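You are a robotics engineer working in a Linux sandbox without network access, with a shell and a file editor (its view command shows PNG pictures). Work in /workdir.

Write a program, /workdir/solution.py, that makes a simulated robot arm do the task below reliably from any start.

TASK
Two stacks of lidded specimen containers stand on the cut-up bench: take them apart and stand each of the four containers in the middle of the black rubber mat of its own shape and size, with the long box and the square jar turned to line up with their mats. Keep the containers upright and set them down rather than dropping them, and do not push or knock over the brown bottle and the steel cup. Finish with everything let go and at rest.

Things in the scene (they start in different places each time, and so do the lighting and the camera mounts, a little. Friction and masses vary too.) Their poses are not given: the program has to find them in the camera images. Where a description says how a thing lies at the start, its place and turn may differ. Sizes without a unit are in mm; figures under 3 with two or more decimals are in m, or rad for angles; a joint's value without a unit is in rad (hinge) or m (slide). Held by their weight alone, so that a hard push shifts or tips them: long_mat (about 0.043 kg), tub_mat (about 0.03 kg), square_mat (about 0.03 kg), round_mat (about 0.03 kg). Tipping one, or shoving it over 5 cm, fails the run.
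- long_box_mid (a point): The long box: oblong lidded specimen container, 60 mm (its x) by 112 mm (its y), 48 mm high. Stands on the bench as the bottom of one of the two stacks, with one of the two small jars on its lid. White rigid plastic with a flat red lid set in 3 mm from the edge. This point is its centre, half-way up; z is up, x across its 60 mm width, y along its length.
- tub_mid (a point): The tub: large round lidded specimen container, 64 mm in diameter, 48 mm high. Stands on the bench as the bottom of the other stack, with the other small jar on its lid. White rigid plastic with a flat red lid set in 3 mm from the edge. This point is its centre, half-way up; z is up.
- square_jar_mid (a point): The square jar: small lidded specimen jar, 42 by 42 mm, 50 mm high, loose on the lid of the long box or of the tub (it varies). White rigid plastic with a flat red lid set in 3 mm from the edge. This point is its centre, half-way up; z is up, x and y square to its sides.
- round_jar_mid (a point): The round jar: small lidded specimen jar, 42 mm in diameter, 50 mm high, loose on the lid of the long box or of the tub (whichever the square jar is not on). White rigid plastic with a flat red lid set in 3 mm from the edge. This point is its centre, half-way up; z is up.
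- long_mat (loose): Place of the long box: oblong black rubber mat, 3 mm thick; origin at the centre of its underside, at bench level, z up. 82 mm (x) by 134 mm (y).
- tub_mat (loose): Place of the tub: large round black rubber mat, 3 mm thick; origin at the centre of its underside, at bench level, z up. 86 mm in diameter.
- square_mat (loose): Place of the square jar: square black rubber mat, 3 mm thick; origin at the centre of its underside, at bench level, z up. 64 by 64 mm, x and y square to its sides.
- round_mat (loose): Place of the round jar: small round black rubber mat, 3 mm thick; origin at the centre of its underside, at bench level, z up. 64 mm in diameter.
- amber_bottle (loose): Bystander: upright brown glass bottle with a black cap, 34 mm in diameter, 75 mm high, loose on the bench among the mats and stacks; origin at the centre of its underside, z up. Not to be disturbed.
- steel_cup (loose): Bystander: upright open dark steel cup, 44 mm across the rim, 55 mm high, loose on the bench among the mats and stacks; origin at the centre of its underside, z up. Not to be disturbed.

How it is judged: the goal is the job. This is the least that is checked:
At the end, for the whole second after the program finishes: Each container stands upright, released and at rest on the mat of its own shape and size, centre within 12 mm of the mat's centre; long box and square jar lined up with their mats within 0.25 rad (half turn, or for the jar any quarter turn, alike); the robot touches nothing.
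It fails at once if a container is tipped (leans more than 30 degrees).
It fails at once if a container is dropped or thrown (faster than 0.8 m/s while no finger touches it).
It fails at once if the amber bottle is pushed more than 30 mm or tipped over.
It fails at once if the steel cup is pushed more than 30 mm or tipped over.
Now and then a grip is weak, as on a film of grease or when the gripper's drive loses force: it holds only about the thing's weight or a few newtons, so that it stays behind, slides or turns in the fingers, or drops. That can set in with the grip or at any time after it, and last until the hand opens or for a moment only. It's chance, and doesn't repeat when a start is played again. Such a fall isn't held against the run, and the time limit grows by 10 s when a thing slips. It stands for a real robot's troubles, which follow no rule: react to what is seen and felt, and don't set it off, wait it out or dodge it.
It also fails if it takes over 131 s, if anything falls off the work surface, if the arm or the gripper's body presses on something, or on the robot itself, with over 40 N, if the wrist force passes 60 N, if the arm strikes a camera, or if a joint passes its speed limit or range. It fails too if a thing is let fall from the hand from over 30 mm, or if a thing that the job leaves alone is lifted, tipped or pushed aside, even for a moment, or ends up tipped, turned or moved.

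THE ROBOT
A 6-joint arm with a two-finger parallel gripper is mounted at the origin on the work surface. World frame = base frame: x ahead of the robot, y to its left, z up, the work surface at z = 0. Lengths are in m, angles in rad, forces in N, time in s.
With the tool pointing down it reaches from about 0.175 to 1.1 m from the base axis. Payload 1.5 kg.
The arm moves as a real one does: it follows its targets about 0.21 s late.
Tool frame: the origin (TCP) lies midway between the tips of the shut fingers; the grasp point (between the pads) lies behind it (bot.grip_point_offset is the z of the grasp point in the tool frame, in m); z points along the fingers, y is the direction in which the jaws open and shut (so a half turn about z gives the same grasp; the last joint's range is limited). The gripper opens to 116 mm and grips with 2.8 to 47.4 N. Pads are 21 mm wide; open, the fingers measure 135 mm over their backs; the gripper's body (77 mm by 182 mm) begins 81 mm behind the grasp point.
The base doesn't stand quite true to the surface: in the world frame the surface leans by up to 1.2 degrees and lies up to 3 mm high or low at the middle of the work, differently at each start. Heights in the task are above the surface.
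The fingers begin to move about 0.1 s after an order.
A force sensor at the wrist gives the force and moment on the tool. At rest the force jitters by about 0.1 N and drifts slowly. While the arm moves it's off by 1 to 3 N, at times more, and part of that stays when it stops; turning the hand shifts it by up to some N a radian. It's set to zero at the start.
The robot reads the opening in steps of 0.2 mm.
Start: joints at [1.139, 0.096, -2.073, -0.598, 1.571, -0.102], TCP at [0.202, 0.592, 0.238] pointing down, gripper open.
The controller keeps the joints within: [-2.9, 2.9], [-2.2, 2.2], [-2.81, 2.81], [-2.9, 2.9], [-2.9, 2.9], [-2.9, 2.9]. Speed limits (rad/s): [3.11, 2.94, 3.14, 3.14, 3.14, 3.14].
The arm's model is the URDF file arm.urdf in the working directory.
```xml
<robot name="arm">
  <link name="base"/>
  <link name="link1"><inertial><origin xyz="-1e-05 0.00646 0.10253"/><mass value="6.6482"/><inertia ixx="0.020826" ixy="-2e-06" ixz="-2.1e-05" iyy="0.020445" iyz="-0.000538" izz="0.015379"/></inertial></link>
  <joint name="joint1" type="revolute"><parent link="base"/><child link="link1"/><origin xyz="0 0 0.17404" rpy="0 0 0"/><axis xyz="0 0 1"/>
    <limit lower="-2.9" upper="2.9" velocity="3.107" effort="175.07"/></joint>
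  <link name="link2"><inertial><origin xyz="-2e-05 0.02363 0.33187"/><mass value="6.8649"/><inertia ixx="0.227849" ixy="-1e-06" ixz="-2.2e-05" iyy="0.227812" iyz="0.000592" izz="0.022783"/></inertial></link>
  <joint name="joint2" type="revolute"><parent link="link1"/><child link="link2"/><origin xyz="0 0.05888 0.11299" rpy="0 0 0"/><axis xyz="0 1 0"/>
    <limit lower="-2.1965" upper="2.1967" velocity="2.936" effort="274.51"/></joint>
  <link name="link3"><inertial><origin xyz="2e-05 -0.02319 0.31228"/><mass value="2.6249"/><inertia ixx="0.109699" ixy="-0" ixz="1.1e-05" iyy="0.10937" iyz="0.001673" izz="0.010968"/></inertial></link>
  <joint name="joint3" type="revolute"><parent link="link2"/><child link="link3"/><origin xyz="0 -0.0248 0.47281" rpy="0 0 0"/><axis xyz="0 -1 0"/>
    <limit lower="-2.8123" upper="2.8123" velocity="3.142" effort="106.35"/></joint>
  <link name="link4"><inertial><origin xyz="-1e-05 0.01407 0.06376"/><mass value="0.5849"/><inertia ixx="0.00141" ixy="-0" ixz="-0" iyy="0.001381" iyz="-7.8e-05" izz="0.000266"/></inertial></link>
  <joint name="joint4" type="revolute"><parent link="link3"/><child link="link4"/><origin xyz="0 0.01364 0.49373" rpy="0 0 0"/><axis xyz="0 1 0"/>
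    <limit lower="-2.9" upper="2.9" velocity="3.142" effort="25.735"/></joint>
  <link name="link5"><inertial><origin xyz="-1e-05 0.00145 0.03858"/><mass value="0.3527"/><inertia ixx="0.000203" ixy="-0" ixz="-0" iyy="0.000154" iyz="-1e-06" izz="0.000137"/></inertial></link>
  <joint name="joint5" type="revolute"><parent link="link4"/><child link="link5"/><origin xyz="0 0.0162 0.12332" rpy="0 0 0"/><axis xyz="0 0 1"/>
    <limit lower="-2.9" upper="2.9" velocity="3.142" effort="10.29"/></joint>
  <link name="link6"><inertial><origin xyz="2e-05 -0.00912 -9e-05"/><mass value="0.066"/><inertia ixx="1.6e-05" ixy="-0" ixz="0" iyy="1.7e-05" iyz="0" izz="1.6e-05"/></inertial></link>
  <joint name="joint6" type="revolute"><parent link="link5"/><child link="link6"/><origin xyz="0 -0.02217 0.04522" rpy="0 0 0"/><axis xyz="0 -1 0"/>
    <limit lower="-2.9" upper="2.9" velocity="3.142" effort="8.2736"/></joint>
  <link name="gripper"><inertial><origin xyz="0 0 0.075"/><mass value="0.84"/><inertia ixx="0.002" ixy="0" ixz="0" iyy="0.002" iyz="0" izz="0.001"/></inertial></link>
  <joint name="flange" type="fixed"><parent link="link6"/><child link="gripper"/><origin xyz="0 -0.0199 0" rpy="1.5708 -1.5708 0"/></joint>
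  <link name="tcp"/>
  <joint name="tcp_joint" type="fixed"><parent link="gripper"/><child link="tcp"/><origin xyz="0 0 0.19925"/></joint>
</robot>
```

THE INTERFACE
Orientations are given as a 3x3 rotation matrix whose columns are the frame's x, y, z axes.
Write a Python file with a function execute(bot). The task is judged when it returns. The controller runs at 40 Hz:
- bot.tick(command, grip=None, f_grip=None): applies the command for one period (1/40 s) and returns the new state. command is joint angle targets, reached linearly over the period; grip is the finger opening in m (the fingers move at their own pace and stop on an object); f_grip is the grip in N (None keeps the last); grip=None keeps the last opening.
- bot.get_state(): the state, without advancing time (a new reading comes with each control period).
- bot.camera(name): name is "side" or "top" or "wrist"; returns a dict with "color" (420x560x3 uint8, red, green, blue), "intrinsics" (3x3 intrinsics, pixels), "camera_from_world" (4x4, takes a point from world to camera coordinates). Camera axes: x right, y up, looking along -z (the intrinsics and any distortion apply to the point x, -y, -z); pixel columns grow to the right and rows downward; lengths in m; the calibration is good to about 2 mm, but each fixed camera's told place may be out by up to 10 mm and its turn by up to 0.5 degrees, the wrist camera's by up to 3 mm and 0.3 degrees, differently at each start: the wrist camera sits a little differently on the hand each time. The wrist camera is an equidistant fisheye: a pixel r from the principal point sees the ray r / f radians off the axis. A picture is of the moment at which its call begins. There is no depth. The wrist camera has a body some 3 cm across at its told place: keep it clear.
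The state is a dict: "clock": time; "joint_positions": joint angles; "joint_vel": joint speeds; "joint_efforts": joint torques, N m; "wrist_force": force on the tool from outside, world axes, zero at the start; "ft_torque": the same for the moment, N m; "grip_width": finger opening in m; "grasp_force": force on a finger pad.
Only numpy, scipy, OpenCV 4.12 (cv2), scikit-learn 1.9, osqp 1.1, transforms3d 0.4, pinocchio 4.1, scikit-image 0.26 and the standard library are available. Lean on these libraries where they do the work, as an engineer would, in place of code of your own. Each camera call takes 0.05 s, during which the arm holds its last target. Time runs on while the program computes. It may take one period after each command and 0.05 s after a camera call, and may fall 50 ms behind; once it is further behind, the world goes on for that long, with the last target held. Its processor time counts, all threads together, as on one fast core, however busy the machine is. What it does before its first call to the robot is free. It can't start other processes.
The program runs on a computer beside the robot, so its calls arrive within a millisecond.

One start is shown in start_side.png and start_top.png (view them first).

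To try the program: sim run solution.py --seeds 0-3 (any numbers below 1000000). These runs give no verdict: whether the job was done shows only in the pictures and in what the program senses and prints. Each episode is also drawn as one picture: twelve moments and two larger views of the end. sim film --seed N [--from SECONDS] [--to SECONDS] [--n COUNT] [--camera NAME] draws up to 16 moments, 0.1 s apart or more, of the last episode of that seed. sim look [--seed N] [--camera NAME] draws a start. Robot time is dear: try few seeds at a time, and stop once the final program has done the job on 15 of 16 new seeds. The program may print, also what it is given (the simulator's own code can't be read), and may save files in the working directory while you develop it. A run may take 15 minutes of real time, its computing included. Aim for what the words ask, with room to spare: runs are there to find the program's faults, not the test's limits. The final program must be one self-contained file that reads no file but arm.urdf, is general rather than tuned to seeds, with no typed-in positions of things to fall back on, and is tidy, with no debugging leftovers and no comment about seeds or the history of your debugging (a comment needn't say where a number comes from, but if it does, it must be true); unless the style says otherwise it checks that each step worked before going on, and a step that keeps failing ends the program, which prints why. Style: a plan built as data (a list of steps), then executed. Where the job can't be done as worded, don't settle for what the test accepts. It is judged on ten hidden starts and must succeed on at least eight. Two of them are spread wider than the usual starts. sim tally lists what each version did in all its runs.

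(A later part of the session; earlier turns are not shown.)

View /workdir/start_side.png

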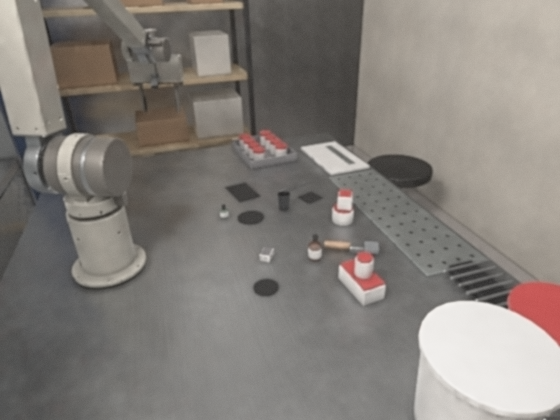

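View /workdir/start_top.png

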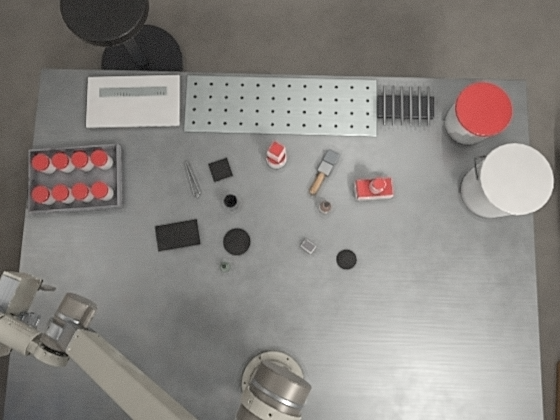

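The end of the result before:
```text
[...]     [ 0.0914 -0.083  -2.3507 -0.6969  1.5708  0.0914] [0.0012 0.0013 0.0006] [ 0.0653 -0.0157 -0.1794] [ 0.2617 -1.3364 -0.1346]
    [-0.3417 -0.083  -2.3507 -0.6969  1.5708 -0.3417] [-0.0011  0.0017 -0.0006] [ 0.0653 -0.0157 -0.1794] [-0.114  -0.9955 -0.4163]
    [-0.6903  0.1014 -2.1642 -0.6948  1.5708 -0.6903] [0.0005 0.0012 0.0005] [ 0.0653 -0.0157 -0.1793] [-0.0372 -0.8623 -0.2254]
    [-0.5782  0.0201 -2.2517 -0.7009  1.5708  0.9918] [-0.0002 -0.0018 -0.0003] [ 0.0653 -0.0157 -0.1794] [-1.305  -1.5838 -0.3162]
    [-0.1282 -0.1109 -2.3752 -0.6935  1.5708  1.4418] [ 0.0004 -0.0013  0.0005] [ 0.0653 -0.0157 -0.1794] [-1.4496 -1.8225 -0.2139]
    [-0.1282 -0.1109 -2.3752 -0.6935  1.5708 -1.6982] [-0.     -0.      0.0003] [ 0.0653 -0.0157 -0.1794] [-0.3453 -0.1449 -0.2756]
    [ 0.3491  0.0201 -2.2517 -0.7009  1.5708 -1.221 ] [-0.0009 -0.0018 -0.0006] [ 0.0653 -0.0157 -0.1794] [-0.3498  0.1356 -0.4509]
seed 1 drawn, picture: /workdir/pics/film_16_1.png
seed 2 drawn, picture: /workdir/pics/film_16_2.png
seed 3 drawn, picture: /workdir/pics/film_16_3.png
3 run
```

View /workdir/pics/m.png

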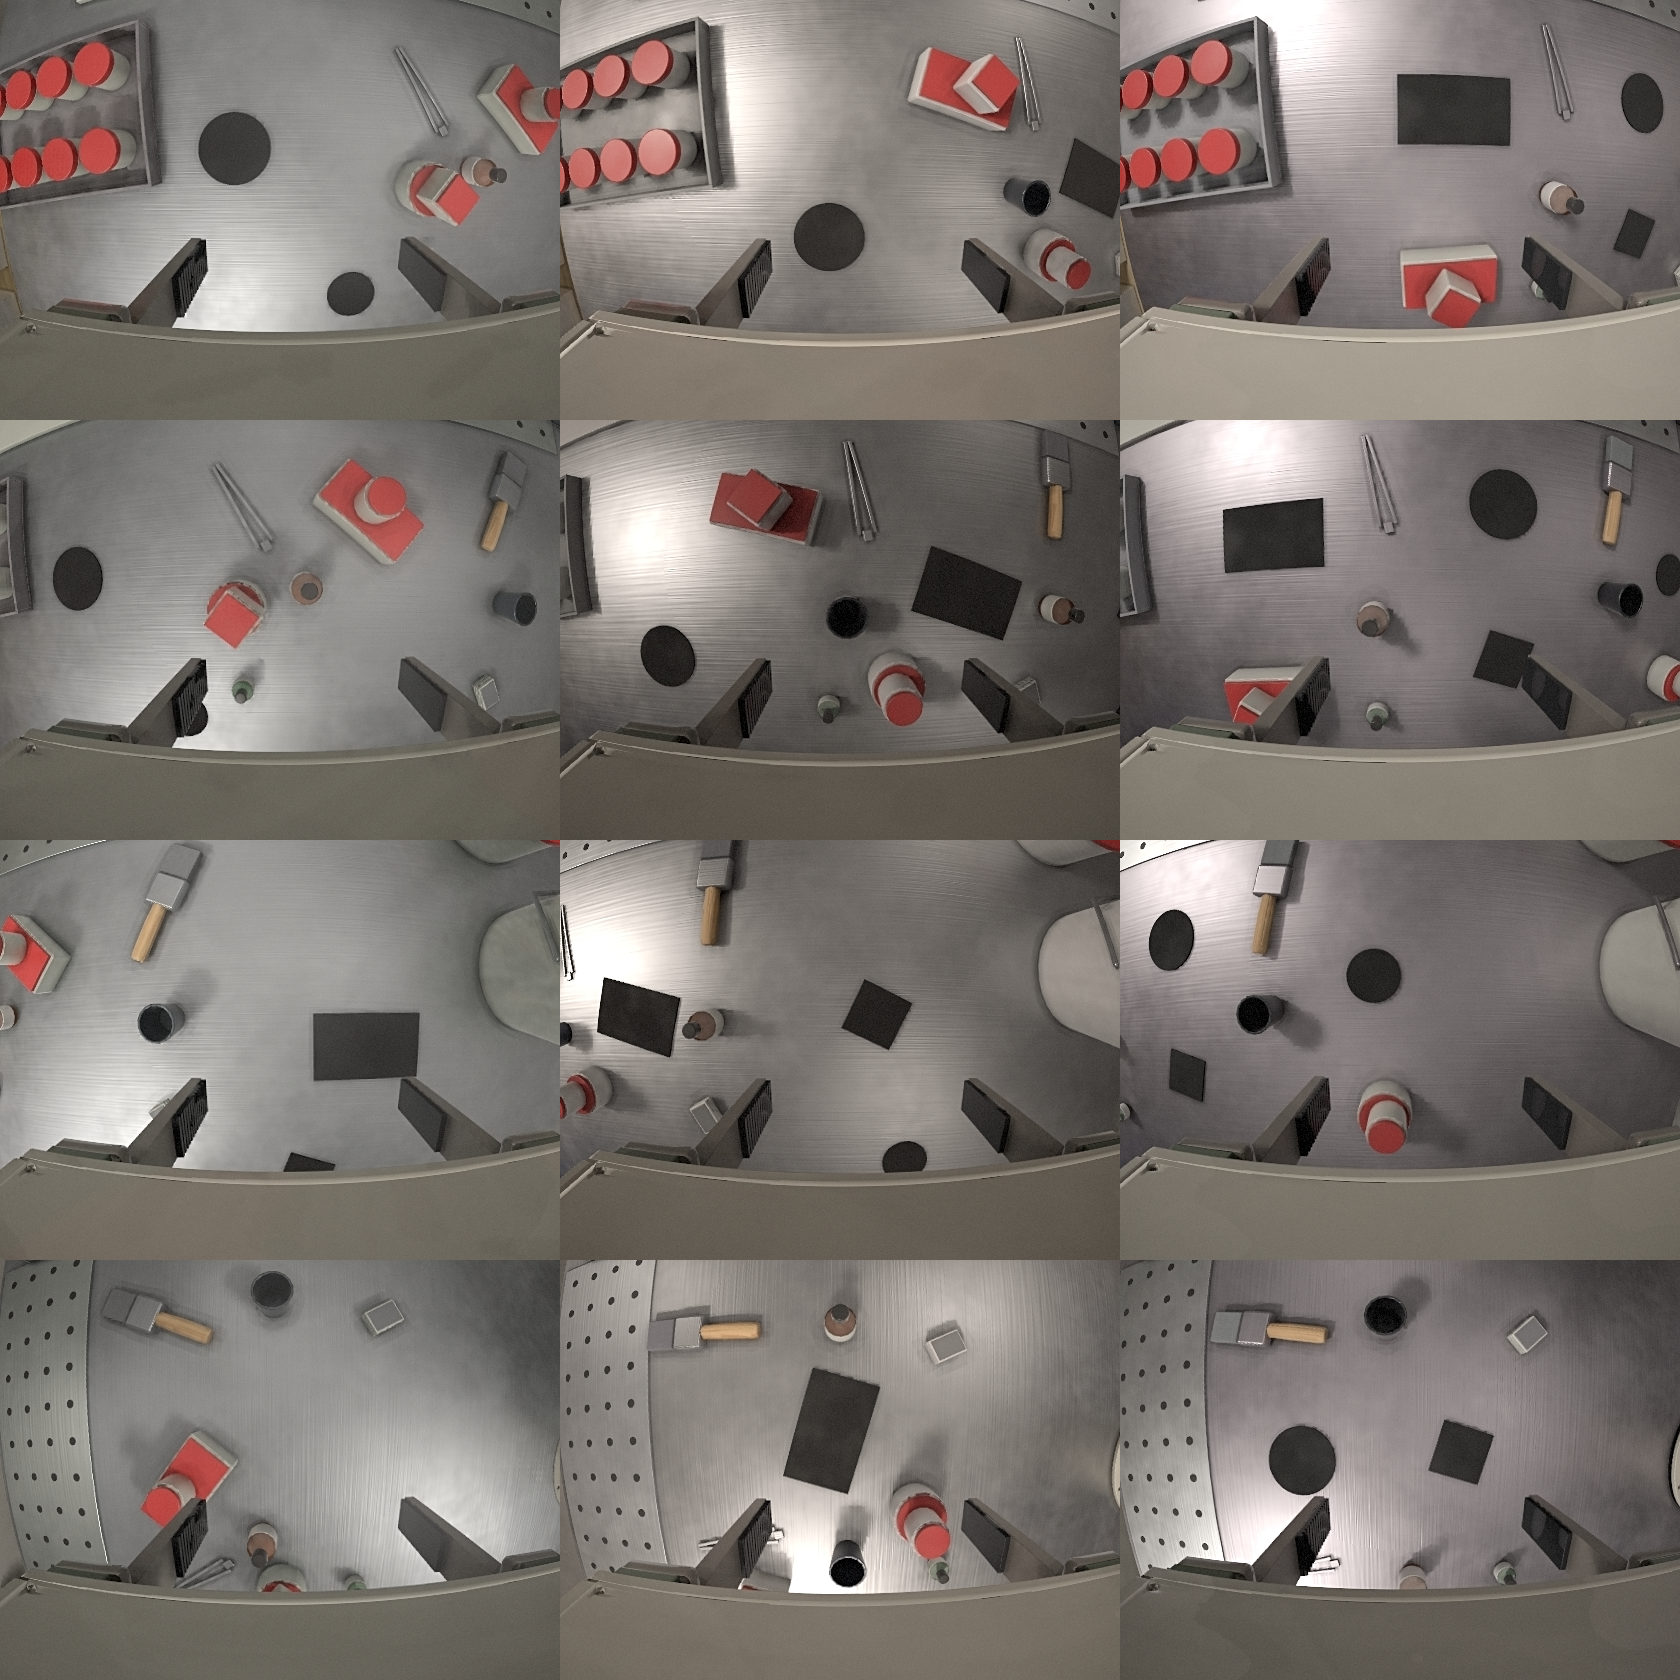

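```bash
cd /workdir; python3 - <<'E'
import pickle,cv2,numpy as np
g=lambda s,i,x,y:cv2.resize(pickle.load(open(f'data/sv{s}.pkl','rb'))['views'][i]['color'][y-65:y+65,x-65:x+65,::-1],None,fx=4,fy=4,interpolation=cv2.INTER_NEAREST)
cv2.imwrite('pics/m.png',np.vstack([np.hstack([g(1,1,370,90),g(1,1,260,220),g(2,1,208,85)]),np.hstack([g(2,1,310,260),g(3,0,330,280),g(2,0,405,85)])]))
E
python3 - <<'E'
s=open('/workdir/dev/cap1.py').read()
import re
s=re.sub(r"for P,Y in .*:\n","for P,Y in [((.60,y,.22),1.571) for y in (.36,.18,0,-.18,-.36)]+[((.40,y,.22),-1.571) for y in (-.36,-.18,0,.18,.36)]:\n",s)
s=s.replace("max(1.,np.linalg.norm(P-p)/.3,abs(Y-yaw)/1.2)","max(.8,np.linalg.norm(P-p)/.35,abs(Y-yaw)/1.3)").replace("n+17","n+13").replace("        print(q,fk","        0 and print(q,fk").replace("print('KEY',k,T,","print('KEY',k);(")
open('/workdir/dev/cap2.py','w').write(s)
E
sim run dev/cap2.py --seeds 1,2,4,5,7 | tee /tmp/o | grep -E "ran|KEY|peak"; python3 - <<'E'
import re,os
for s,k in re.findall(r'seed (\d+): ran.*?KEY (\d+)',open('/tmp/o').read(),re.S): os.rename(f'/workdir/data/c1_{k}.pkl',f'/workdir/data/s{s}.pkl')
E
```

View /workdir/pics/m.png

```text
seed 1: ran (15.05 s)
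  peaks (forces smoothed over 0.04 s; joint_speed as a share of its limit): {'wrist_N': 1.39, 'joint_speed': 0.71}
    KEY 94584
seed 2: ran (15.05 s)
  peaks (forces smoothed over 0.04 s; joint_speed as a share of its limit): {'wrist_N': 1.38, 'joint_speed': 0.71}
    KEY 39526
seed 4: ran (15.05 s)
  peaks (forces smoothed over 0.04 s; joint_speed as a share of its limit): {'wrist_N': 1.4, 'joint_speed': 0.71}
    KEY 91871
seed 5: ran (15.05 s)
  peaks (forces smoothed over 0.04 s; joint_speed as a share of its limit): {'wrist_N': 1.37, 'joint_speed': 0.71}
    KEY 10116
seed 7: ran (15.05 s)
  peaks (forces smoothed over 0.04 s; joint_speed as a share of its limit): {'wrist_N': 1.36, 'joint_speed': 0.71}
    KEY 91236
```

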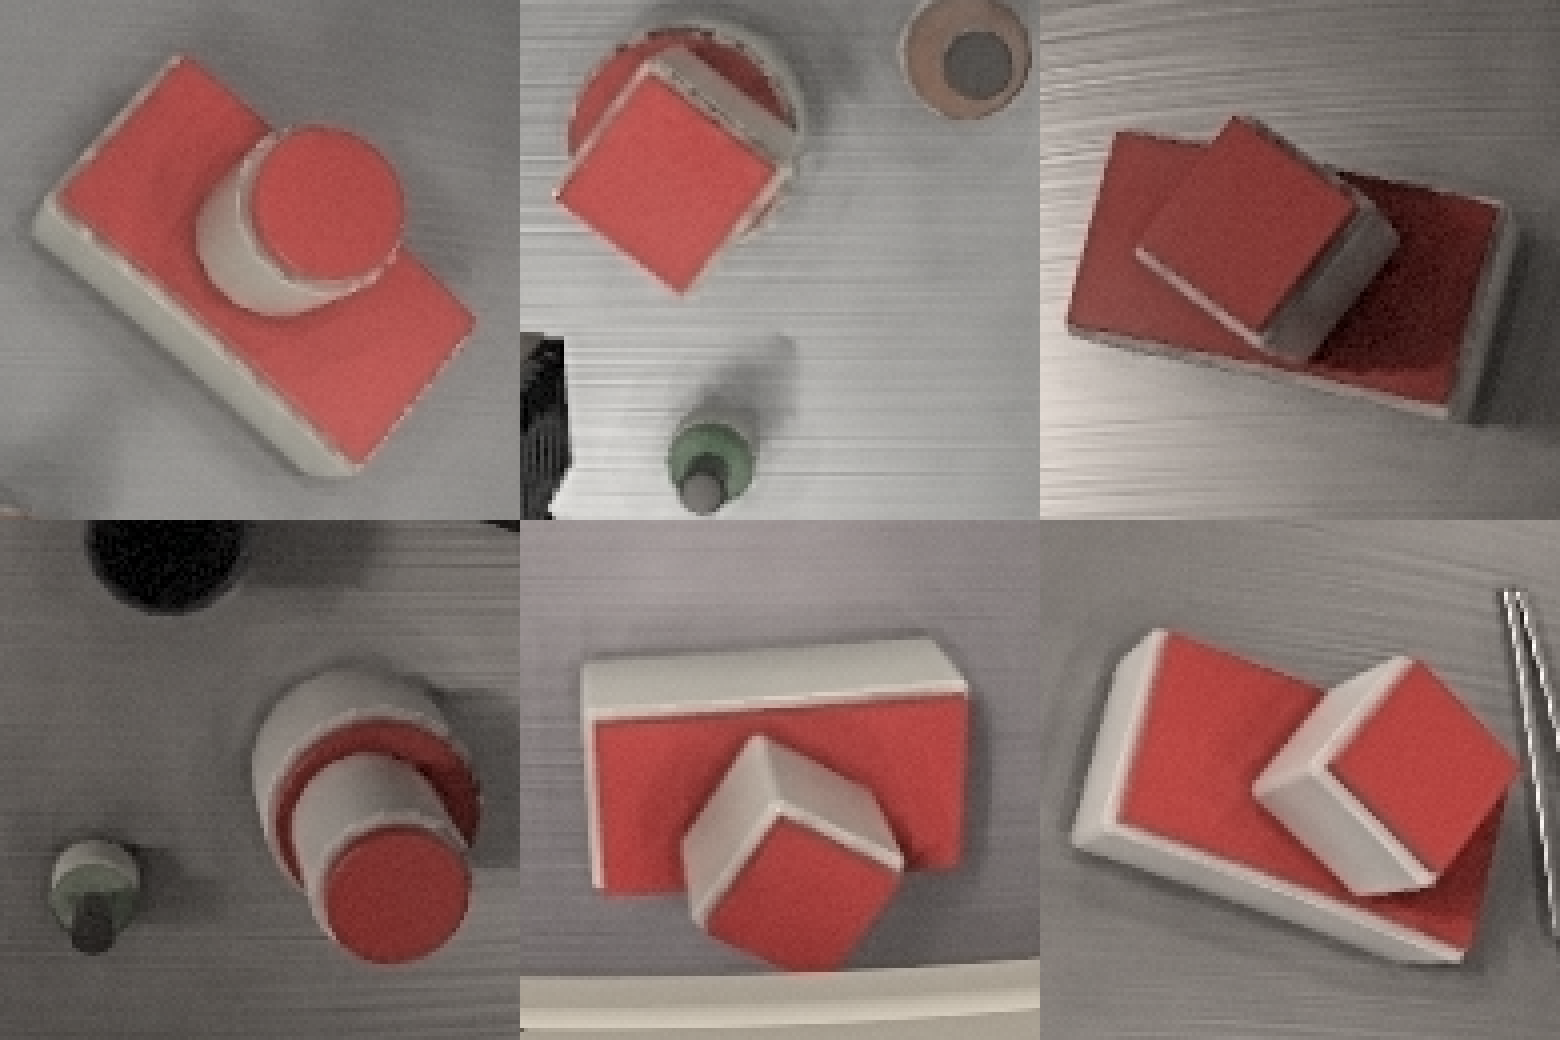

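```bash
cd /workdir; cat > dev/part1.py <<'E'
"""Unstack four specimen containers and stand each one on its own rubber mat.

The wrist camera surveys the bench. The outlines of the mats and lids are fitted in all
views at once, together with the lean of the bench and the error of the camera mount.
Each container is then located, picked, carried low over free bench, set down by touch
and checked. The plan is a list of steps (build_plan) that run_plan executes.
"""
from collections import Counter
from dataclasses import dataclass
from itertools import product
from typing import Callable, Optional

import cv2
import numpy as np
import pinocchio as pin
from scipy import ndimage
from scipy.optimize import least_squares
from skimage.graph import route_through_array

cv2.setNumThreads(1)

# ---------------------------------------------------------------------------- the things

MAT_THICKNESS = 0.003
MAT_BORDER = 0.011
LID_INSET = 0.003
LID_THICKNESS = 0.004


@dataclass(frozen=True)
class Outline:
    """A disc or rectangle: the top face of a slab that shows in one image feature."""
    width: float
    length: float
    round: bool
    thickness: float
    feature: str

    @property
    def period(self):
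        """The turn after which a rectangle looks the same again."""
        return np.pi / 2 if self.width == self.length else np.pi

    def distance(self, x, y):
        """Signed distance from the edge, negative inside."""
        if self.round:
            return np.hypot(x, y) - self.width / 2
        return np.maximum(np.abs(x) - self.width / 2, np.abs(y) - self.length / 2)

    def samples(self, spacing=0.004):
        """Points along the edge and their outward normals."""
        if self.round:
            a = np.linspace(0, 2 * np.pi, int(np.pi * self.width / spacing), endpoint=False)
            normals = np.c_[np.cos(a), np.sin(a), 0 * a]
            return normals * self.width / 2, normals
        points, normals = [], []
        half, axes = (self.width / 2, self.length / 2), np.eye(3)
        for k, sign in product((0, 1), (-1, 1)):
            end = half[1 - k] - 0.003
            for t in np.linspace(-end, end, int(2 * end / spacing) + 1):
                points.append(sign * half[k] * axes[k] + t * axes[1 - k])
                normals.append(sign * axes[k])
        return np.array(points), np.array(normals)


@dataclass(frozen=True)
class Container:
    name: str
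    width: float
    length: float
    height: float
    round: bool

    def _outline(self, border, thickness, feature):
        return Outline(self.width + 2 * border, self.length + 2 * border, self.round,
                       thickness, feature)

    @property
    def lid(self):
        return self._outline(-LID_INSET, LID_THICKNESS, "red")

    @property
    def mat(self):
        return self._outline(MAT_BORDER, MAT_THICKNESS, "dark")

    @property
    def radius(self):
        return self.width / 2 if self.round else np.hypot(self.width, self.length) / 2


SQUARE_JAR = Container("square jar", 0.042, 0.042, 0.050, False)
ROUND_JAR = Container("round jar", 0.042, 0.042, 0.050, True)
TUB = Container("tub", 0.064, 0.064, 0.048, True)
LONG_BOX = Container("long box", 0.060, 0.112, 0.048, False)
JARS = (SQUARE_JAR, ROUND_JAR)
CONTAINERS = JARS + (TUB, LONG_BOX)


class StepFailed(Exception):
    """A step's check showed that it did not work."""


# ------------------------------------------------------------------------------ geometry

def frame(position, rotation=np.eye(3)):
    pose = np.eye(4)
    pose[:3, :3], pose[:3, 3] = rotation, position
    return pose


def turn(yaw):
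    return pin.exp3(np.array([0.0, 0.0, yaw]))


def yaw_of(pose):
    return np.arctan2(pose[1, 0], pose[0, 0])


def wrap(angle, period):
    return (angle + period / 2) % period - period / 2


def transform(pose, points):
    return points @ pose[:3, :3].T + pose[:3, 3]


def nudged(pose, step):
    """The pose after a shift and a turn (six numbers) in its own frame."""
    return pose @ frame(step[:3], pin.exp3(np.array(step[3:], float)))


def raised(pose, height):
    return frame((0, 0, height)) @ pose


class Grid:
    """Square cells over a rectangle of the bench."""

    def __init__(self, low, high, cell):
        self.low, self.cell = np.array(low), cell
        axes = [np.arange(a, b, cell) for a, b in zip(low, high)]
        self.xy = np.stack(np.meshgrid(*axes, indexing="ij"), -1)
        self.shape = self.xy.shape[:2]

    def index(self, xy):
        ij = np.clip(np.rint((xy - self.low) / self.cell), 0, np.array(self.shape) - 1)
        return tuple(np.moveaxis(ij.astype(int), -1, 0))


# -------------------------------------------------------------------------------- vision

BODY_FRONT = -0.0925        # z in the tool frame at which the gripper's body begins
EDGE_NOISE = 0.0005
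EDGE_TOLERANCE = 0.0012


class View:
    """One picture of the wrist fisheye, with the hand's own parts masked out."""

    def __init__(self, shot, tool, opening, mount):
        self.rgb = shot["color"]
        red, green, blue = cv2.split(cv2.GaussianBlur(self.rgb.astype(np.float32), (0, 0), 0.7))
        excess = red - np.maximum(green, blue)
        self.features = {
            "red": excess / 100,
            "lid": np.clip(((excess - np.abs(green - blue)) / (red + 10) - 0.1) / 0.15, 0, 1),
            "dark": -np.log((red + green + blue) / 3 + 30),
        }
        self.focal, self.centre = shot["intrinsics"][0, 0], shot["intrinsics"][:2, 2]
        self.told = np.linalg.inv(shot["camera_from_world"]) @ np.diag([1.0, -1, -1, 1])
        self.pose = self.told @ mount
        self.clear = self._clear_of_hand(tool, opening)

    def _clear_of_hand(self, tool, opening):
        clear = np.ones(self.rgb.shape[:2], np.uint8)
        for side in (-1, 1):
            for half_x, back, front in ((0.015, 0.014, 0.004), (0.024, 0.045, -0.072)):
                ys = side * (opening / 2 + np.array([-0.003, back]))
                box = product((-half_x, half_x), ys, np.linspace(front, BODY_FRONT, 4))
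                pixels = self.project(transform(tool, np.array(list(box))))
                cv2.fillConvexPoly(clear, cv2.convexHull(pixels.astype(np.int32)), 0)
        edge = np.array([(0.0, y, BODY_FRONT) for y in np.linspace(-0.15, 0.15, 15)])
        pixels = self.project(transform(tool, edge + (0.024, 0, 0)))
        below = pixels[[-1, 0]] + (0, clear.shape[0])
        cv2.fillPoly(clear, [np.vstack([pixels, below]).astype(np.int32)], 0)
        return clear.astype(np.float32)

    def project(self, points):
        p = transform(np.linalg.inv(self.pose).astype(np.float32),
                      points.reshape(-1, 3).astype(np.float32))
        r = np.hypot(p[:, 0], p[:, 1]) + 1e-9
        pixels = p[:, :2] * (self.focal * np.arctan2(r, p[:, 2]) / r)[:, None] + self.centre
        return pixels.reshape(points.shape[:-1] + (2,)).astype(np.float32)

    def sample(self, image, points):
        """The image's values at a 2-D array of world points, and which of them are seen."""
        pixels = self.project(points)
        return (cv2.remap(image, pixels, None, cv2.INTER_LINEAR, borderMode=cv2.BORDER_REPLICATE),
                cv2.remap(self.clear, pixels, None, cv2.INTER_LINEAR) > 0.99)


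class Edges:
    """The rays, in several views, of the edge found within `reach` of a posed outline."""

    def __init__(self, outline, pose, views, reach):
        self.outline, self.expected = outline, 0
        points, normals = outline.samples()
        points, normals = transform(pose, points), normals @ pose[:3, :3].T
        step = 0.0004
        offsets = np.arange(-reach - 0.001, reach + 0.001, step)
        rows = np.arange(len(points))
        found = []
        for view in views:
            # Where a side of the slab faces the camera, its lower edge is the one that shows.
            drop = outline.thickness * (((view.pose[:3, 3] - points) * normals).sum(1) > 0)
            rim = points - drop[:, None] * pose[:3, 2]
            profile, seen = view.sample(view.features[outline.feature],
                                        rim[:, None] + offsets[:, None] * normals[:, None])
            fall = -ndimage.gaussian_filter1d(profile, 1.5, axis=1, order=1)
            k = np.clip(fall.argmax(1), 1, len(offsets) - 2)
            before, peak, after = fall[rows, k - 1], fall[rows, k], fall[rows, k + 1]
            good = seen.all(1) & (peak > 0.012) & (peak > np.maximum(before, after))
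            shift = 0.5 * (after - before) / np.maximum(2 * peak - before - after, 1e-9)
            hits = rim + (offsets[k] + step * shift)[:, None] * normals
            self.expected += seen.all(1).sum()
            found.append((transform(np.linalg.inv(view.pose), hits[good]), drop[good],
                          np.tile(view.told, (good.sum(), 1, 1))))
        self.rays, self.drop, self.told = map(np.concatenate, zip(*found))

    def errors(self, pose, mount):
        """How far from the outline each ray passes."""
        camera = np.linalg.inv(pose) @ self.told @ mount
        origin, ray = camera[:, :3, 3], np.einsum("nij,nj->ni", camera[:, :3, :3], self.rays)
        hit = origin - ray * ((origin[:, 2] + self.drop) / ray[:, 2])[:, None]
        return self.outline.distance(hit[:, 0], hit[:, 1])

    def support(self, pose, mount):
        """The share of the outline in view that has an edge on it."""
        on_edge = np.abs(self.errors(pose, mount)) < EDGE_TOLERANCE
        return on_edge.sum() / max(self.expected, 16)


def match_outline(outline, image, cell, count):
    """The best few (cell index, yaw) at which a top-down image has a blob of this shape."""
    half = int((np.hypot(outline.width, outline.length) / 2 + 0.006) / cell) + 1
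    xy = np.moveaxis(np.mgrid[-half:half + 1, -half:half + 1], 0, -1) * cell
    yaws = [0.0] if outline.round else np.arange(0, outline.period, np.pi / 24)
    scores = []
    for yaw in yaws:
        distance = outline.distance(*np.moveaxis(xy @ turn(yaw)[:2, :2], -1, 0))
        inside, ring = (distance < 0) & (distance > -0.010), (distance > 0) & (distance < 0.005)
        scores.append(cv2.filter2D(image, -1, inside / inside.sum() - ring / ring.sum()))
    best = np.max(scores, 0)
    peaks = np.argwhere((best == ndimage.maximum_filter(best, half)) & (best > 0.15))
    peaks = sorted(map(tuple, peaks), key=lambda ij: -best[ij])[:count]
    return [(ij, yaws[np.argmax([score[ij] for score in scores])]) for ij in peaks]


# --------------------------------------------------------------------------------- scene

WORK_AREA = ((0.20, -0.56), (0.80, 0.56))       # the part of the bench that is surveyed
CLUTTER_LEVELS = (0.005, 0.025, 0.045, 0.065)
MIN_SUPPORT = 0.55


class Scene:
    """What has been seen: the bench plane, the camera mount, the mats, lids and clutter."""

    def __init__(self):
        self.grid = Grid(*WORK_AREA, 0.002)
        self.middle = np.mean(WORK_AREA, 0)
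        self.plane = np.zeros(3)    # height at the middle, slope along x, slope along y
        self.mount = np.eye(4)      # the true camera frame in the told one
        self.poses = {}             # outline -> pose of the centre of its top face
        self.clutter = None         # heights of all that is neither container nor mat

    def point(self, xy, height):
        """World points at a height above the bench."""
        z = self.plane[0] + (xy - self.middle) @ self.plane[1:] + height
        return np.concatenate([xy, np.asarray(z)[..., None]], -1)

    def upright(self, xy, height, yaw):
        """A pose square to the bench."""
        lean = pin.exp3(np.array([self.plane[2], -self.plane[1], 0.0]))
        return frame(self.point(np.asarray(xy), height), lean @ turn(yaw))

    def height(self, pose):
        return pose[2, 3] - self.point(pose[:2, 3], 0.0)[2]

    def lean(self, pose):
        return np.arccos(min(1.0, pose[:3, 2] @ self.upright(self.middle, 0, 0)[:3, 2]))

    def fuse(self, views, images, points, unseen):
        """The mean over the views of their images' values at these points."""
        total, count = 0.0, 0
        for view, image in zip(views, images):
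            values, seen = view.sample(image, points)
            total, count = total + values * seen, count + seen
        return np.where(count > 0, total / np.maximum(count, 1), unseen).astype(np.float32)

    def find_mats(self, views):
        """Dark blobs of a mat's shape and size vote, view by view, for the mat's place."""
        votes = {c: [] for c in CONTAINERS}
        points, cell = self.point(self.grid.xy, MAT_THICKNESS), self.grid.cell
        for view in views:
            dark, seen = view.sample(view.features["dark"], points)
            dark = cv2.morphologyEx(cv2.medianBlur(dark, 5), cv2.MORPH_TOPHAT, np.ones((55, 55)))
            for level in (0.25, 0.4, 0.6, 0.85):
                blobs = ((dark > level) & seen).astype(np.uint8)
                for contour in cv2.findContours(blobs, cv2.RETR_EXTERNAL, cv2.CHAIN_APPROX_NONE)[0]:
                    contour = (contour[:, 0, ::-1] * cell + self.grid.low).astype(np.float32)
                    xy, size, angle = cv2.minAreaRect(contour)
                    fill = cv2.contourArea(contour) / (size[0] * size[1] + 1e-9)
                    yaw = np.radians(angle + 90 * (size[0] > size[1]))
                    for c in CONTAINERS:
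                        ratio = (np.sort(size) + cell / 2) / (c.mat.width, c.mat.length)
                        shaped = 0.73 < fill < 0.85 if c.round else fill > 0.87
                        if shaped and np.abs(ratio - 1).max() < 0.1:
                            votes[c].append((*xy, yaw))
        for c, found in votes.items():
            if not found:
                raise StepFailed(f"the mat of the {c.name} is not in sight")
            found = np.array(found)
            gaps = np.linalg.norm(found[:, None, :2] - found[:, :2], axis=2)
            x, y, yaw = found[np.minimum(gaps, 0.03).sum(1).argmin()]
            self.poses[c.mat] = self.upright((x, y), MAT_THICKNESS, yaw)

    def adjust(self, views, heights, reach):
        """Fit the camera mount, the bench plane and the outlines at known heights together."""
        edges = [Edges(outline, self.poses[outline], views, reach) for outline in heights]
        spread = np.array([0.002] * 3 + [0.003] * 3 + [0.002, 0.015, 0.015])

        def residuals(x):
            self.mount, self.plane = nudged(np.eye(4), x[:6]), x[6:9].copy()
            bias = {"dark": x[9], "red": x[10]}
            out = [x[:9] / spread, x[9:11] / EDGE_NOISE, x[11:] - start[11:]]
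            for e, (*xy, yaw) in zip(edges, x[11:].reshape(-1, 3)):
                pose = self.poses[e.outline] = self.upright(xy, heights[e.outline], yaw)
                out.append((e.errors(pose, self.mount) - bias[e.outline.feature]) / 0.002)
            return np.concatenate(out)

        start = np.concatenate(
            [self.mount[:3, 3], pin.log3(self.mount[:3, :3]), self.plane, (0, 0)]
            + [(*self.poses[o][:2, 3], yaw_of(self.poses[o])) for o in heights])
        residuals(least_squares(residuals, start, loss="soft_l1", f_scale=0.3, x_scale="jac",
                                ftol=1e-3, max_nfev=12).x)
        for view in views:
            view.pose = view.told @ self.mount

    def fit_lid(self, lid, pose, views, lean_spread):
        """Refine a lid's pose on its edges. Returns the pose and its support."""
        spread = np.array([0.05, 0.05, 0.01, lean_spread, lean_spread, 1.0])
        step = np.zeros(6)
        for reach in (0.005, 0.003, 0.002):
            edges = Edges(lid, nudged(pose, step), views, reach)
            if len(edges.rays) < 10:
                return pose, 0.0
            step = least_squares(
                lambda x: np.r_[edges.errors(nudged(pose, x), self.mount) / EDGE_NOISE, x / spread],
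                step, loss="soft_l1", x_scale="jac", ftol=1e-3, max_nfev=15).x
        pose = nudged(pose, step)
        return pose, edges.support(pose, self.mount)

    def find_lid(self, c, views, heights, near=None, radius=0.03, lean_spread=0.002):
        """The pose of the container's lid at about one of these heights, or None."""
        grid = self.grid
        if near is not None:
            grid = Grid(near - radius - c.radius, near + radius + c.radius, 0.0015)
        best, best_support = None, MIN_SUPPORT
        for height in heights:
            image = self.fuse(views, [view.features["lid"] for view in views],
                              self.point(grid.xy, height), unseen=0.4)
            for ij, yaw in match_outline(c.lid, image, grid.cell, count=6):
                guess = self.upright(grid.xy[ij], height, yaw)
                pose, support = self.fit_lid(c.lid, guess, views, lean_spread)
                DBG and print('   cand', c.name, height, pose[:2,3].round(4), round(self.height(pose),4), round(support,2), round(self.lean(pose),3)) #DBG
                if support > best_support and abs(self.height(pose) - height) < 0.012:
                    best, best_support = pose, support
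                if best_support > 0.85:
                    return best
        return best

    def find_stacks(self, views):
        """Find the jars, then the long box under one of them; the tub is under the other."""
        for jar in JARS:
            pose = self.find_lid(jar, views, [TUB.height + jar.height])
            if pose is None:
                raise StepFailed(f"the {jar.name} is not in sight")
            self.poses[jar.lid] = pose
        for on_box, on_tub in (JARS, JARS[::-1]):
            pose = self.find_lid(LONG_BOX, views, [LONG_BOX.height], self.poses[on_box.lid][:2, 3], 0.05)
            if pose is not None:
                self.poses[LONG_BOX.lid] = pose
                self.poses[TUB.lid] = self.upright(self.poses[on_tub.lid][:2, 3], TUB.height, 0)
                return
        raise StepFailed("the long box is not under either jar")

    def footprint(self, outline, border):
        pose = self.poses[outline]
        local = (self.grid.xy - pose[:2, 3]) @ turn(yaw_of(pose))[:2, :2]
        return outline.distance(local[..., 0], local[..., 1]) < border

    def map_clutter(self, views):
        """A cell is filled at a height if most views see something other than bench there."""
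        masks = []
        for view in views:
            image = np.log(cv2.medianBlur(view.rgb, 5) + np.float32(20))
            change = image - np.log(cv2.medianBlur(view.rgb, 71) + np.float32(20))
            odd = (np.abs(change.mean(2)) > 0.16) | (np.ptp(change, axis=2) > 0.09)
            odd = cv2.morphologyEx(odd.astype(np.uint8), cv2.MORPH_CLOSE, np.ones((7, 7)))
            masks.append(odd.astype(np.float32))
        self.clutter = np.zeros(self.grid.shape)
        for height in CLUTTER_LEVELS:
            share = self.fuse(views, masks, self.point(self.grid.xy, height), unseen=1.0)
            self.clutter[ndimage.binary_opening(share > 0.7, np.ones((2, 2)))] = height
        for c in CONTAINERS:
            self.clutter[self.footprint(c.mat, 0.004) | self.footprint(c.lid, 0.012)] = 0

    def read_survey(self, views):
        self.find_mats(views)
        heights = {c.mat: MAT_THICKNESS for c in CONTAINERS}
        for reach in (0.014, 0.005):
            self.adjust(views, heights, reach)
        self.find_stacks(views)
        heights[LONG_BOX.lid] = LONG_BOX.height
        heights.update({jar.lid: TUB.height + jar.height for jar in JARS})
        self.adjust(views, heights, 0.002)
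        for c in CONTAINERS:
            pose = self.poses[c.mat]
            DBG and print('   mat', c.name, pose[:2,3].round(4), Edges(c.mat, pose, views, 0.002).support(pose, self.mount)) #DBG
            if Edges(c.mat, pose, views, 0.002).support(pose, self.mount) < MIN_SUPPORT:
                raise StepFailed(f"the views disagree about the mat of the {c.name}")
        self.map_clutter(views)
DBG=True #DBG
E
cat > dev/off.py <<'E'
import sys,pickle,time,os
os.environ['OMP_NUM_THREADS']=os.environ['OPENBLAS_NUM_THREADS']='1'
sys.path.insert(0,'dev')
from part1 import *
import cap1
np.set_printoptions(precision=4,suppress=True,linewidth=150)
ims=[]
for s in sys.argv[1:]:
    d=pickle.load(open(f'data/s{s}.pkl','rb'))
    t=time.process_time()
    V=[View(v,cap1.fk(v['q']),.116,np.eye(4)) for v in d['views']]
    S=Scene(); S.read_survey(V)
    print(s,'time',time.process_time()-t,S.plane,S.mount[:3,3],pin.log3(S.mount[:3,:3]))
    for o,p in S.poses.items():
        e=Edges(o,p,V,.002); r=e.errors(p,S.mount); print('   ',o.feature,round(o.width,3),len(r),'near %.2f far %.2f mad %.2f'%(1e3*np.median(r[e.drop>0]),1e3*np.median(r[e.drop==0]),1e3*np.median(abs(r-np.median(r)))))
    P=S.point(S.grid.xy,0.02)
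    rgb=np.dstack([S.fuse(V,[v.rgb[...,k].astype('f') for v in V],P,0) for k in (2,1,0)]).astype('u1')[::-1,::-1]
    cl=cv2.applyColorMap((S.clutter/.07*200+50*(S.clutter>0)).astype('u1'),cv2.COLORMAP_JET)[::-1,::-1]
    v=V[2]; m=(v.rgb[...,::-1]*(0.6+0.4*v.clear[...,None])).astype('u1')[-rgb.shape[0]:]
    ims.append(np.hstack([rgb,cl,m]))
cv2.imwrite('pics/m.png',np.vstack(ims))
E
python3 dev/off.py 1 2 4 5 7
```

View /workdir/pics/m.png

```text
   cand square jar 0.098 [0.5136 0.1699] 0.0981 1.0 0.0
   cand round jar 0.098 [0.6291 0.0302] 0.0981 0.87 0.002
   cand long box 0.048 [0.527  0.1522] 0.0533 0.16 0.0
   cand long box 0.048 [0.6244 0.0283] 0.0478 0.88 0.001
   mat square jar [ 0.3059 -0.3486] 1.0
   mat round jar [0.3694 0.253 ] 1.0
   mat tub [0.5549 0.3999] 1.0
   mat long box [ 0.4891 -0.4205] 1.0
1 time 1.133555725 [ 0.0003 -0.0119 -0.0014] [ 0.0019 -0.001   0.0001] [ 0.0006  0.0008 -0.0007]
    dark 0.064 180 near -0.23 far -0.26 mad 0.16
    dark 0.064 194 near -0.58 far -0.56 mad 0.14
    dark 0.086 160 near -0.19 far -0.34 mad 0.13
    dark 0.082 227 near -0.46 far -0.49 mad 0.13
    red 0.036 113 near -0.26 far -0.06 mad 0.17
    red 0.036 92 near -0.75 far -0.46 mad 0.26
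    red 0.054 244 near -0.24 far -0.29 mad 0.14
    red 0.058 128 near 0.73 far 1.07 mad 0.78
   cand square jar 0.098 [0.4287 0.0665] 0.0998 0.47 0.001
   cand square jar 0.098 [0.564  0.5191] 0.1364 0.69 0.0
   cand square jar 0.098 [0.6423 0.528 ] 0.1338 0.62 0.0
   cand square jar 0.098 [0.6272 0.2052] 0.0985 1.0 0.0
   cand round jar 0.098 [0.4276 0.0661] 0.0991 0.89 0.001
   cand long box 0.048 [0.6268 0.2109] 0.0484 0.82 0.005
   mat square jar [ 0.5261 -0.3546] 1.0
   mat round jar [ 0.3248 -0.4017] 1.0
   mat tub [0.4485 0.362 ] 1.0
   mat long box [ 0.5305 -0.0308] 1.0
2 time 1.0937797809999998 [-0.0005  0.0079  0.0137] [-0.0003 -0.0019 -0.0012] [-0.0009 -0.0012 -0.0053]
    dark 0.064 174 near -0.28 far -0.41 mad 0.16
    dark 0.064 150 near -0.62 far -0.43 mad 0.20
    dark 0.086 196 near -0.24 far -0.39 mad 0.17
    dark 0.082 375 near -0.26 far -0.45 mad 0.17
    red 0.036 106 near -0.24 far -0.29 mad 0.15
    red 0.036 73 near -0.71 far -0.30 mad 0.32
    red 0.054 220 near -0.32 far -0.25 mad 0.18
    red 0.058 139 near 0.80 far 0.46 mad 1.10
   cand square jar 0.098 [ 0.5882 -0.0305] 0.0966 0.36 0.001
   cand square jar 0.098 [0.6438 0.5289] 0.1313 0.72 0.0
   cand square jar 0.098 [0.5645 0.5211] 0.1322 0.47 0.0
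   cand square jar 0.098 [ 0.5408 -0.345 ] 0.0995 0.86 0.001
   cand round jar 0.098 [ 0.5878 -0.0304] 0.0986 0.99 0.002
   cand long box 0.048 [ 0.5406 -0.3417] 0.0496 0.84 0.0
   mat square jar [0.5645 0.0668] 1.0
   mat round jar [ 0.328  -0.3117] 0.9533333333333334
   mat tub [0.4825 0.3558] 1.0
   mat long box [0.6813 0.223 ] 0.9948849104859335
4 time 1.0519851250000003 [ 0.0004 -0.0063 -0.0054] [0.0001 0.001  0.0006] [0.0011 0.0003 0.0006]
    dark 0.064 218 near -0.28 far -0.38 mad 0.12
    dark 0.064 150 near -0.58 far -0.57 mad 0.16
    dark 0.086 191 near -0.34 far -0.24 mad 0.13
    dark 0.082 391 near -0.47 far -0.51 mad 0.20
    red 0.036 93 near -0.30 far -0.23 mad 0.16
    red 0.036 106 near -0.66 far -0.44 mad 0.17
    red 0.054 183 near 0.02 far -0.02 mad 0.19
    red 0.058 148 near 1.23 far 0.62 mad 0.63
   cand square jar 0.098 [0.6427 0.0297] 0.0979 0.52 0.005
   cand square jar 0.098 [ 0.447  -0.0046] 0.0984 0.89 0.001
   cand round jar 0.098 [0.6425 0.0291] 0.0984 1.0 0.001
   cand long box 0.048 [ 0.4426 -0.0078] 0.0485 0.81 0.001
   mat square jar [0.4327 0.3125] 1.0
   mat round jar [ 0.593  -0.3096] 1.0
   mat tub [ 0.4163 -0.3007] 1.0
   mat long box [0.5725 0.3202] 1.0
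5 time 1.0305221270000002 [-0.0008  0.0002  0.017 ] [-0.0004  0.0024 -0.0004] [-0.0011 -0.0007 -0.0049]
    dark 0.064 180 near -0.54 far -0.35 mad 0.16
    dark 0.064 166 near -0.43 far -0.47 mad 0.12
    dark 0.086 208 near -0.33 far -0.49 mad 0.16
    dark 0.082 322 near -0.32 far -0.46 mad 0.16
    red 0.036 119 near -0.36 far -0.21 mad 0.21
    red 0.036 97 near -0.59 far -0.35 mad 0.21
    red 0.054 237 near -0.00 far 0.02 mad 0.14
    red 0.058 129 near 1.43 far 0.25 mad 0.35
   cand square jar 0.098 [0.3425 0.2617] 0.0988 0.99 0.001
   cand round jar 0.098 [ 0.5952 -0.2884] 0.0803 0.34 0.0
   cand round jar 0.098 [ 0.6042 -0.3268] 0.0976 0.83 0.001
   cand round jar 0.098 [0.6376 0.5197] 0.1533 1.0 0.0
   cand round jar 0.098 [0.5654 0.5125] 0.1531 1.0 0.0
   cand round jar 0.098 [0.3434 0.2613] 0.0997 0.53 0.003
   cand round jar 0.098 [ 0.5927 -0.3548] 0.0795 0.2 0.0
   cand long box 0.048 [0.3126 0.2667] 0.0468 0.17 0.0
   cand long box 0.048 [ 0.603  -0.3263] 0.0481 0.88 0.001
   mat square jar [ 0.4517 -0.2354] 1.0
   mat round jar [ 0.5622 -0.064 ] 1.0
   mat tub [0.5918 0.1985] 1.0
   mat long box [0.4231 0.0031] 1.0
7 time 1.146339631 [0.001  0.0137 0.0153] [ 0.0007 -0.0003  0.0006] [ 0.0011 -0.0003  0.0002]
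    dark 0.064 216 near -0.37 far -0.30 mad 0.11
    dark 0.064 183 near -0.37 far -0.42 mad 0.16
    dark 0.086 268 near -0.33 far -0.29 mad 0.15
    dark 0.082 410 near -0.42 far -0.33 mad 0.15
    red 0.036 74 near -0.10 far 0.13 mad 0.20
    red 0.036 78 near -0.73 far -0.59 mad 0.36
    red 0.054 198 near -0.02 far 0.09 mad 0.16
    red 0.058 74 near -1.76 far 1.39 mad 1.44
```

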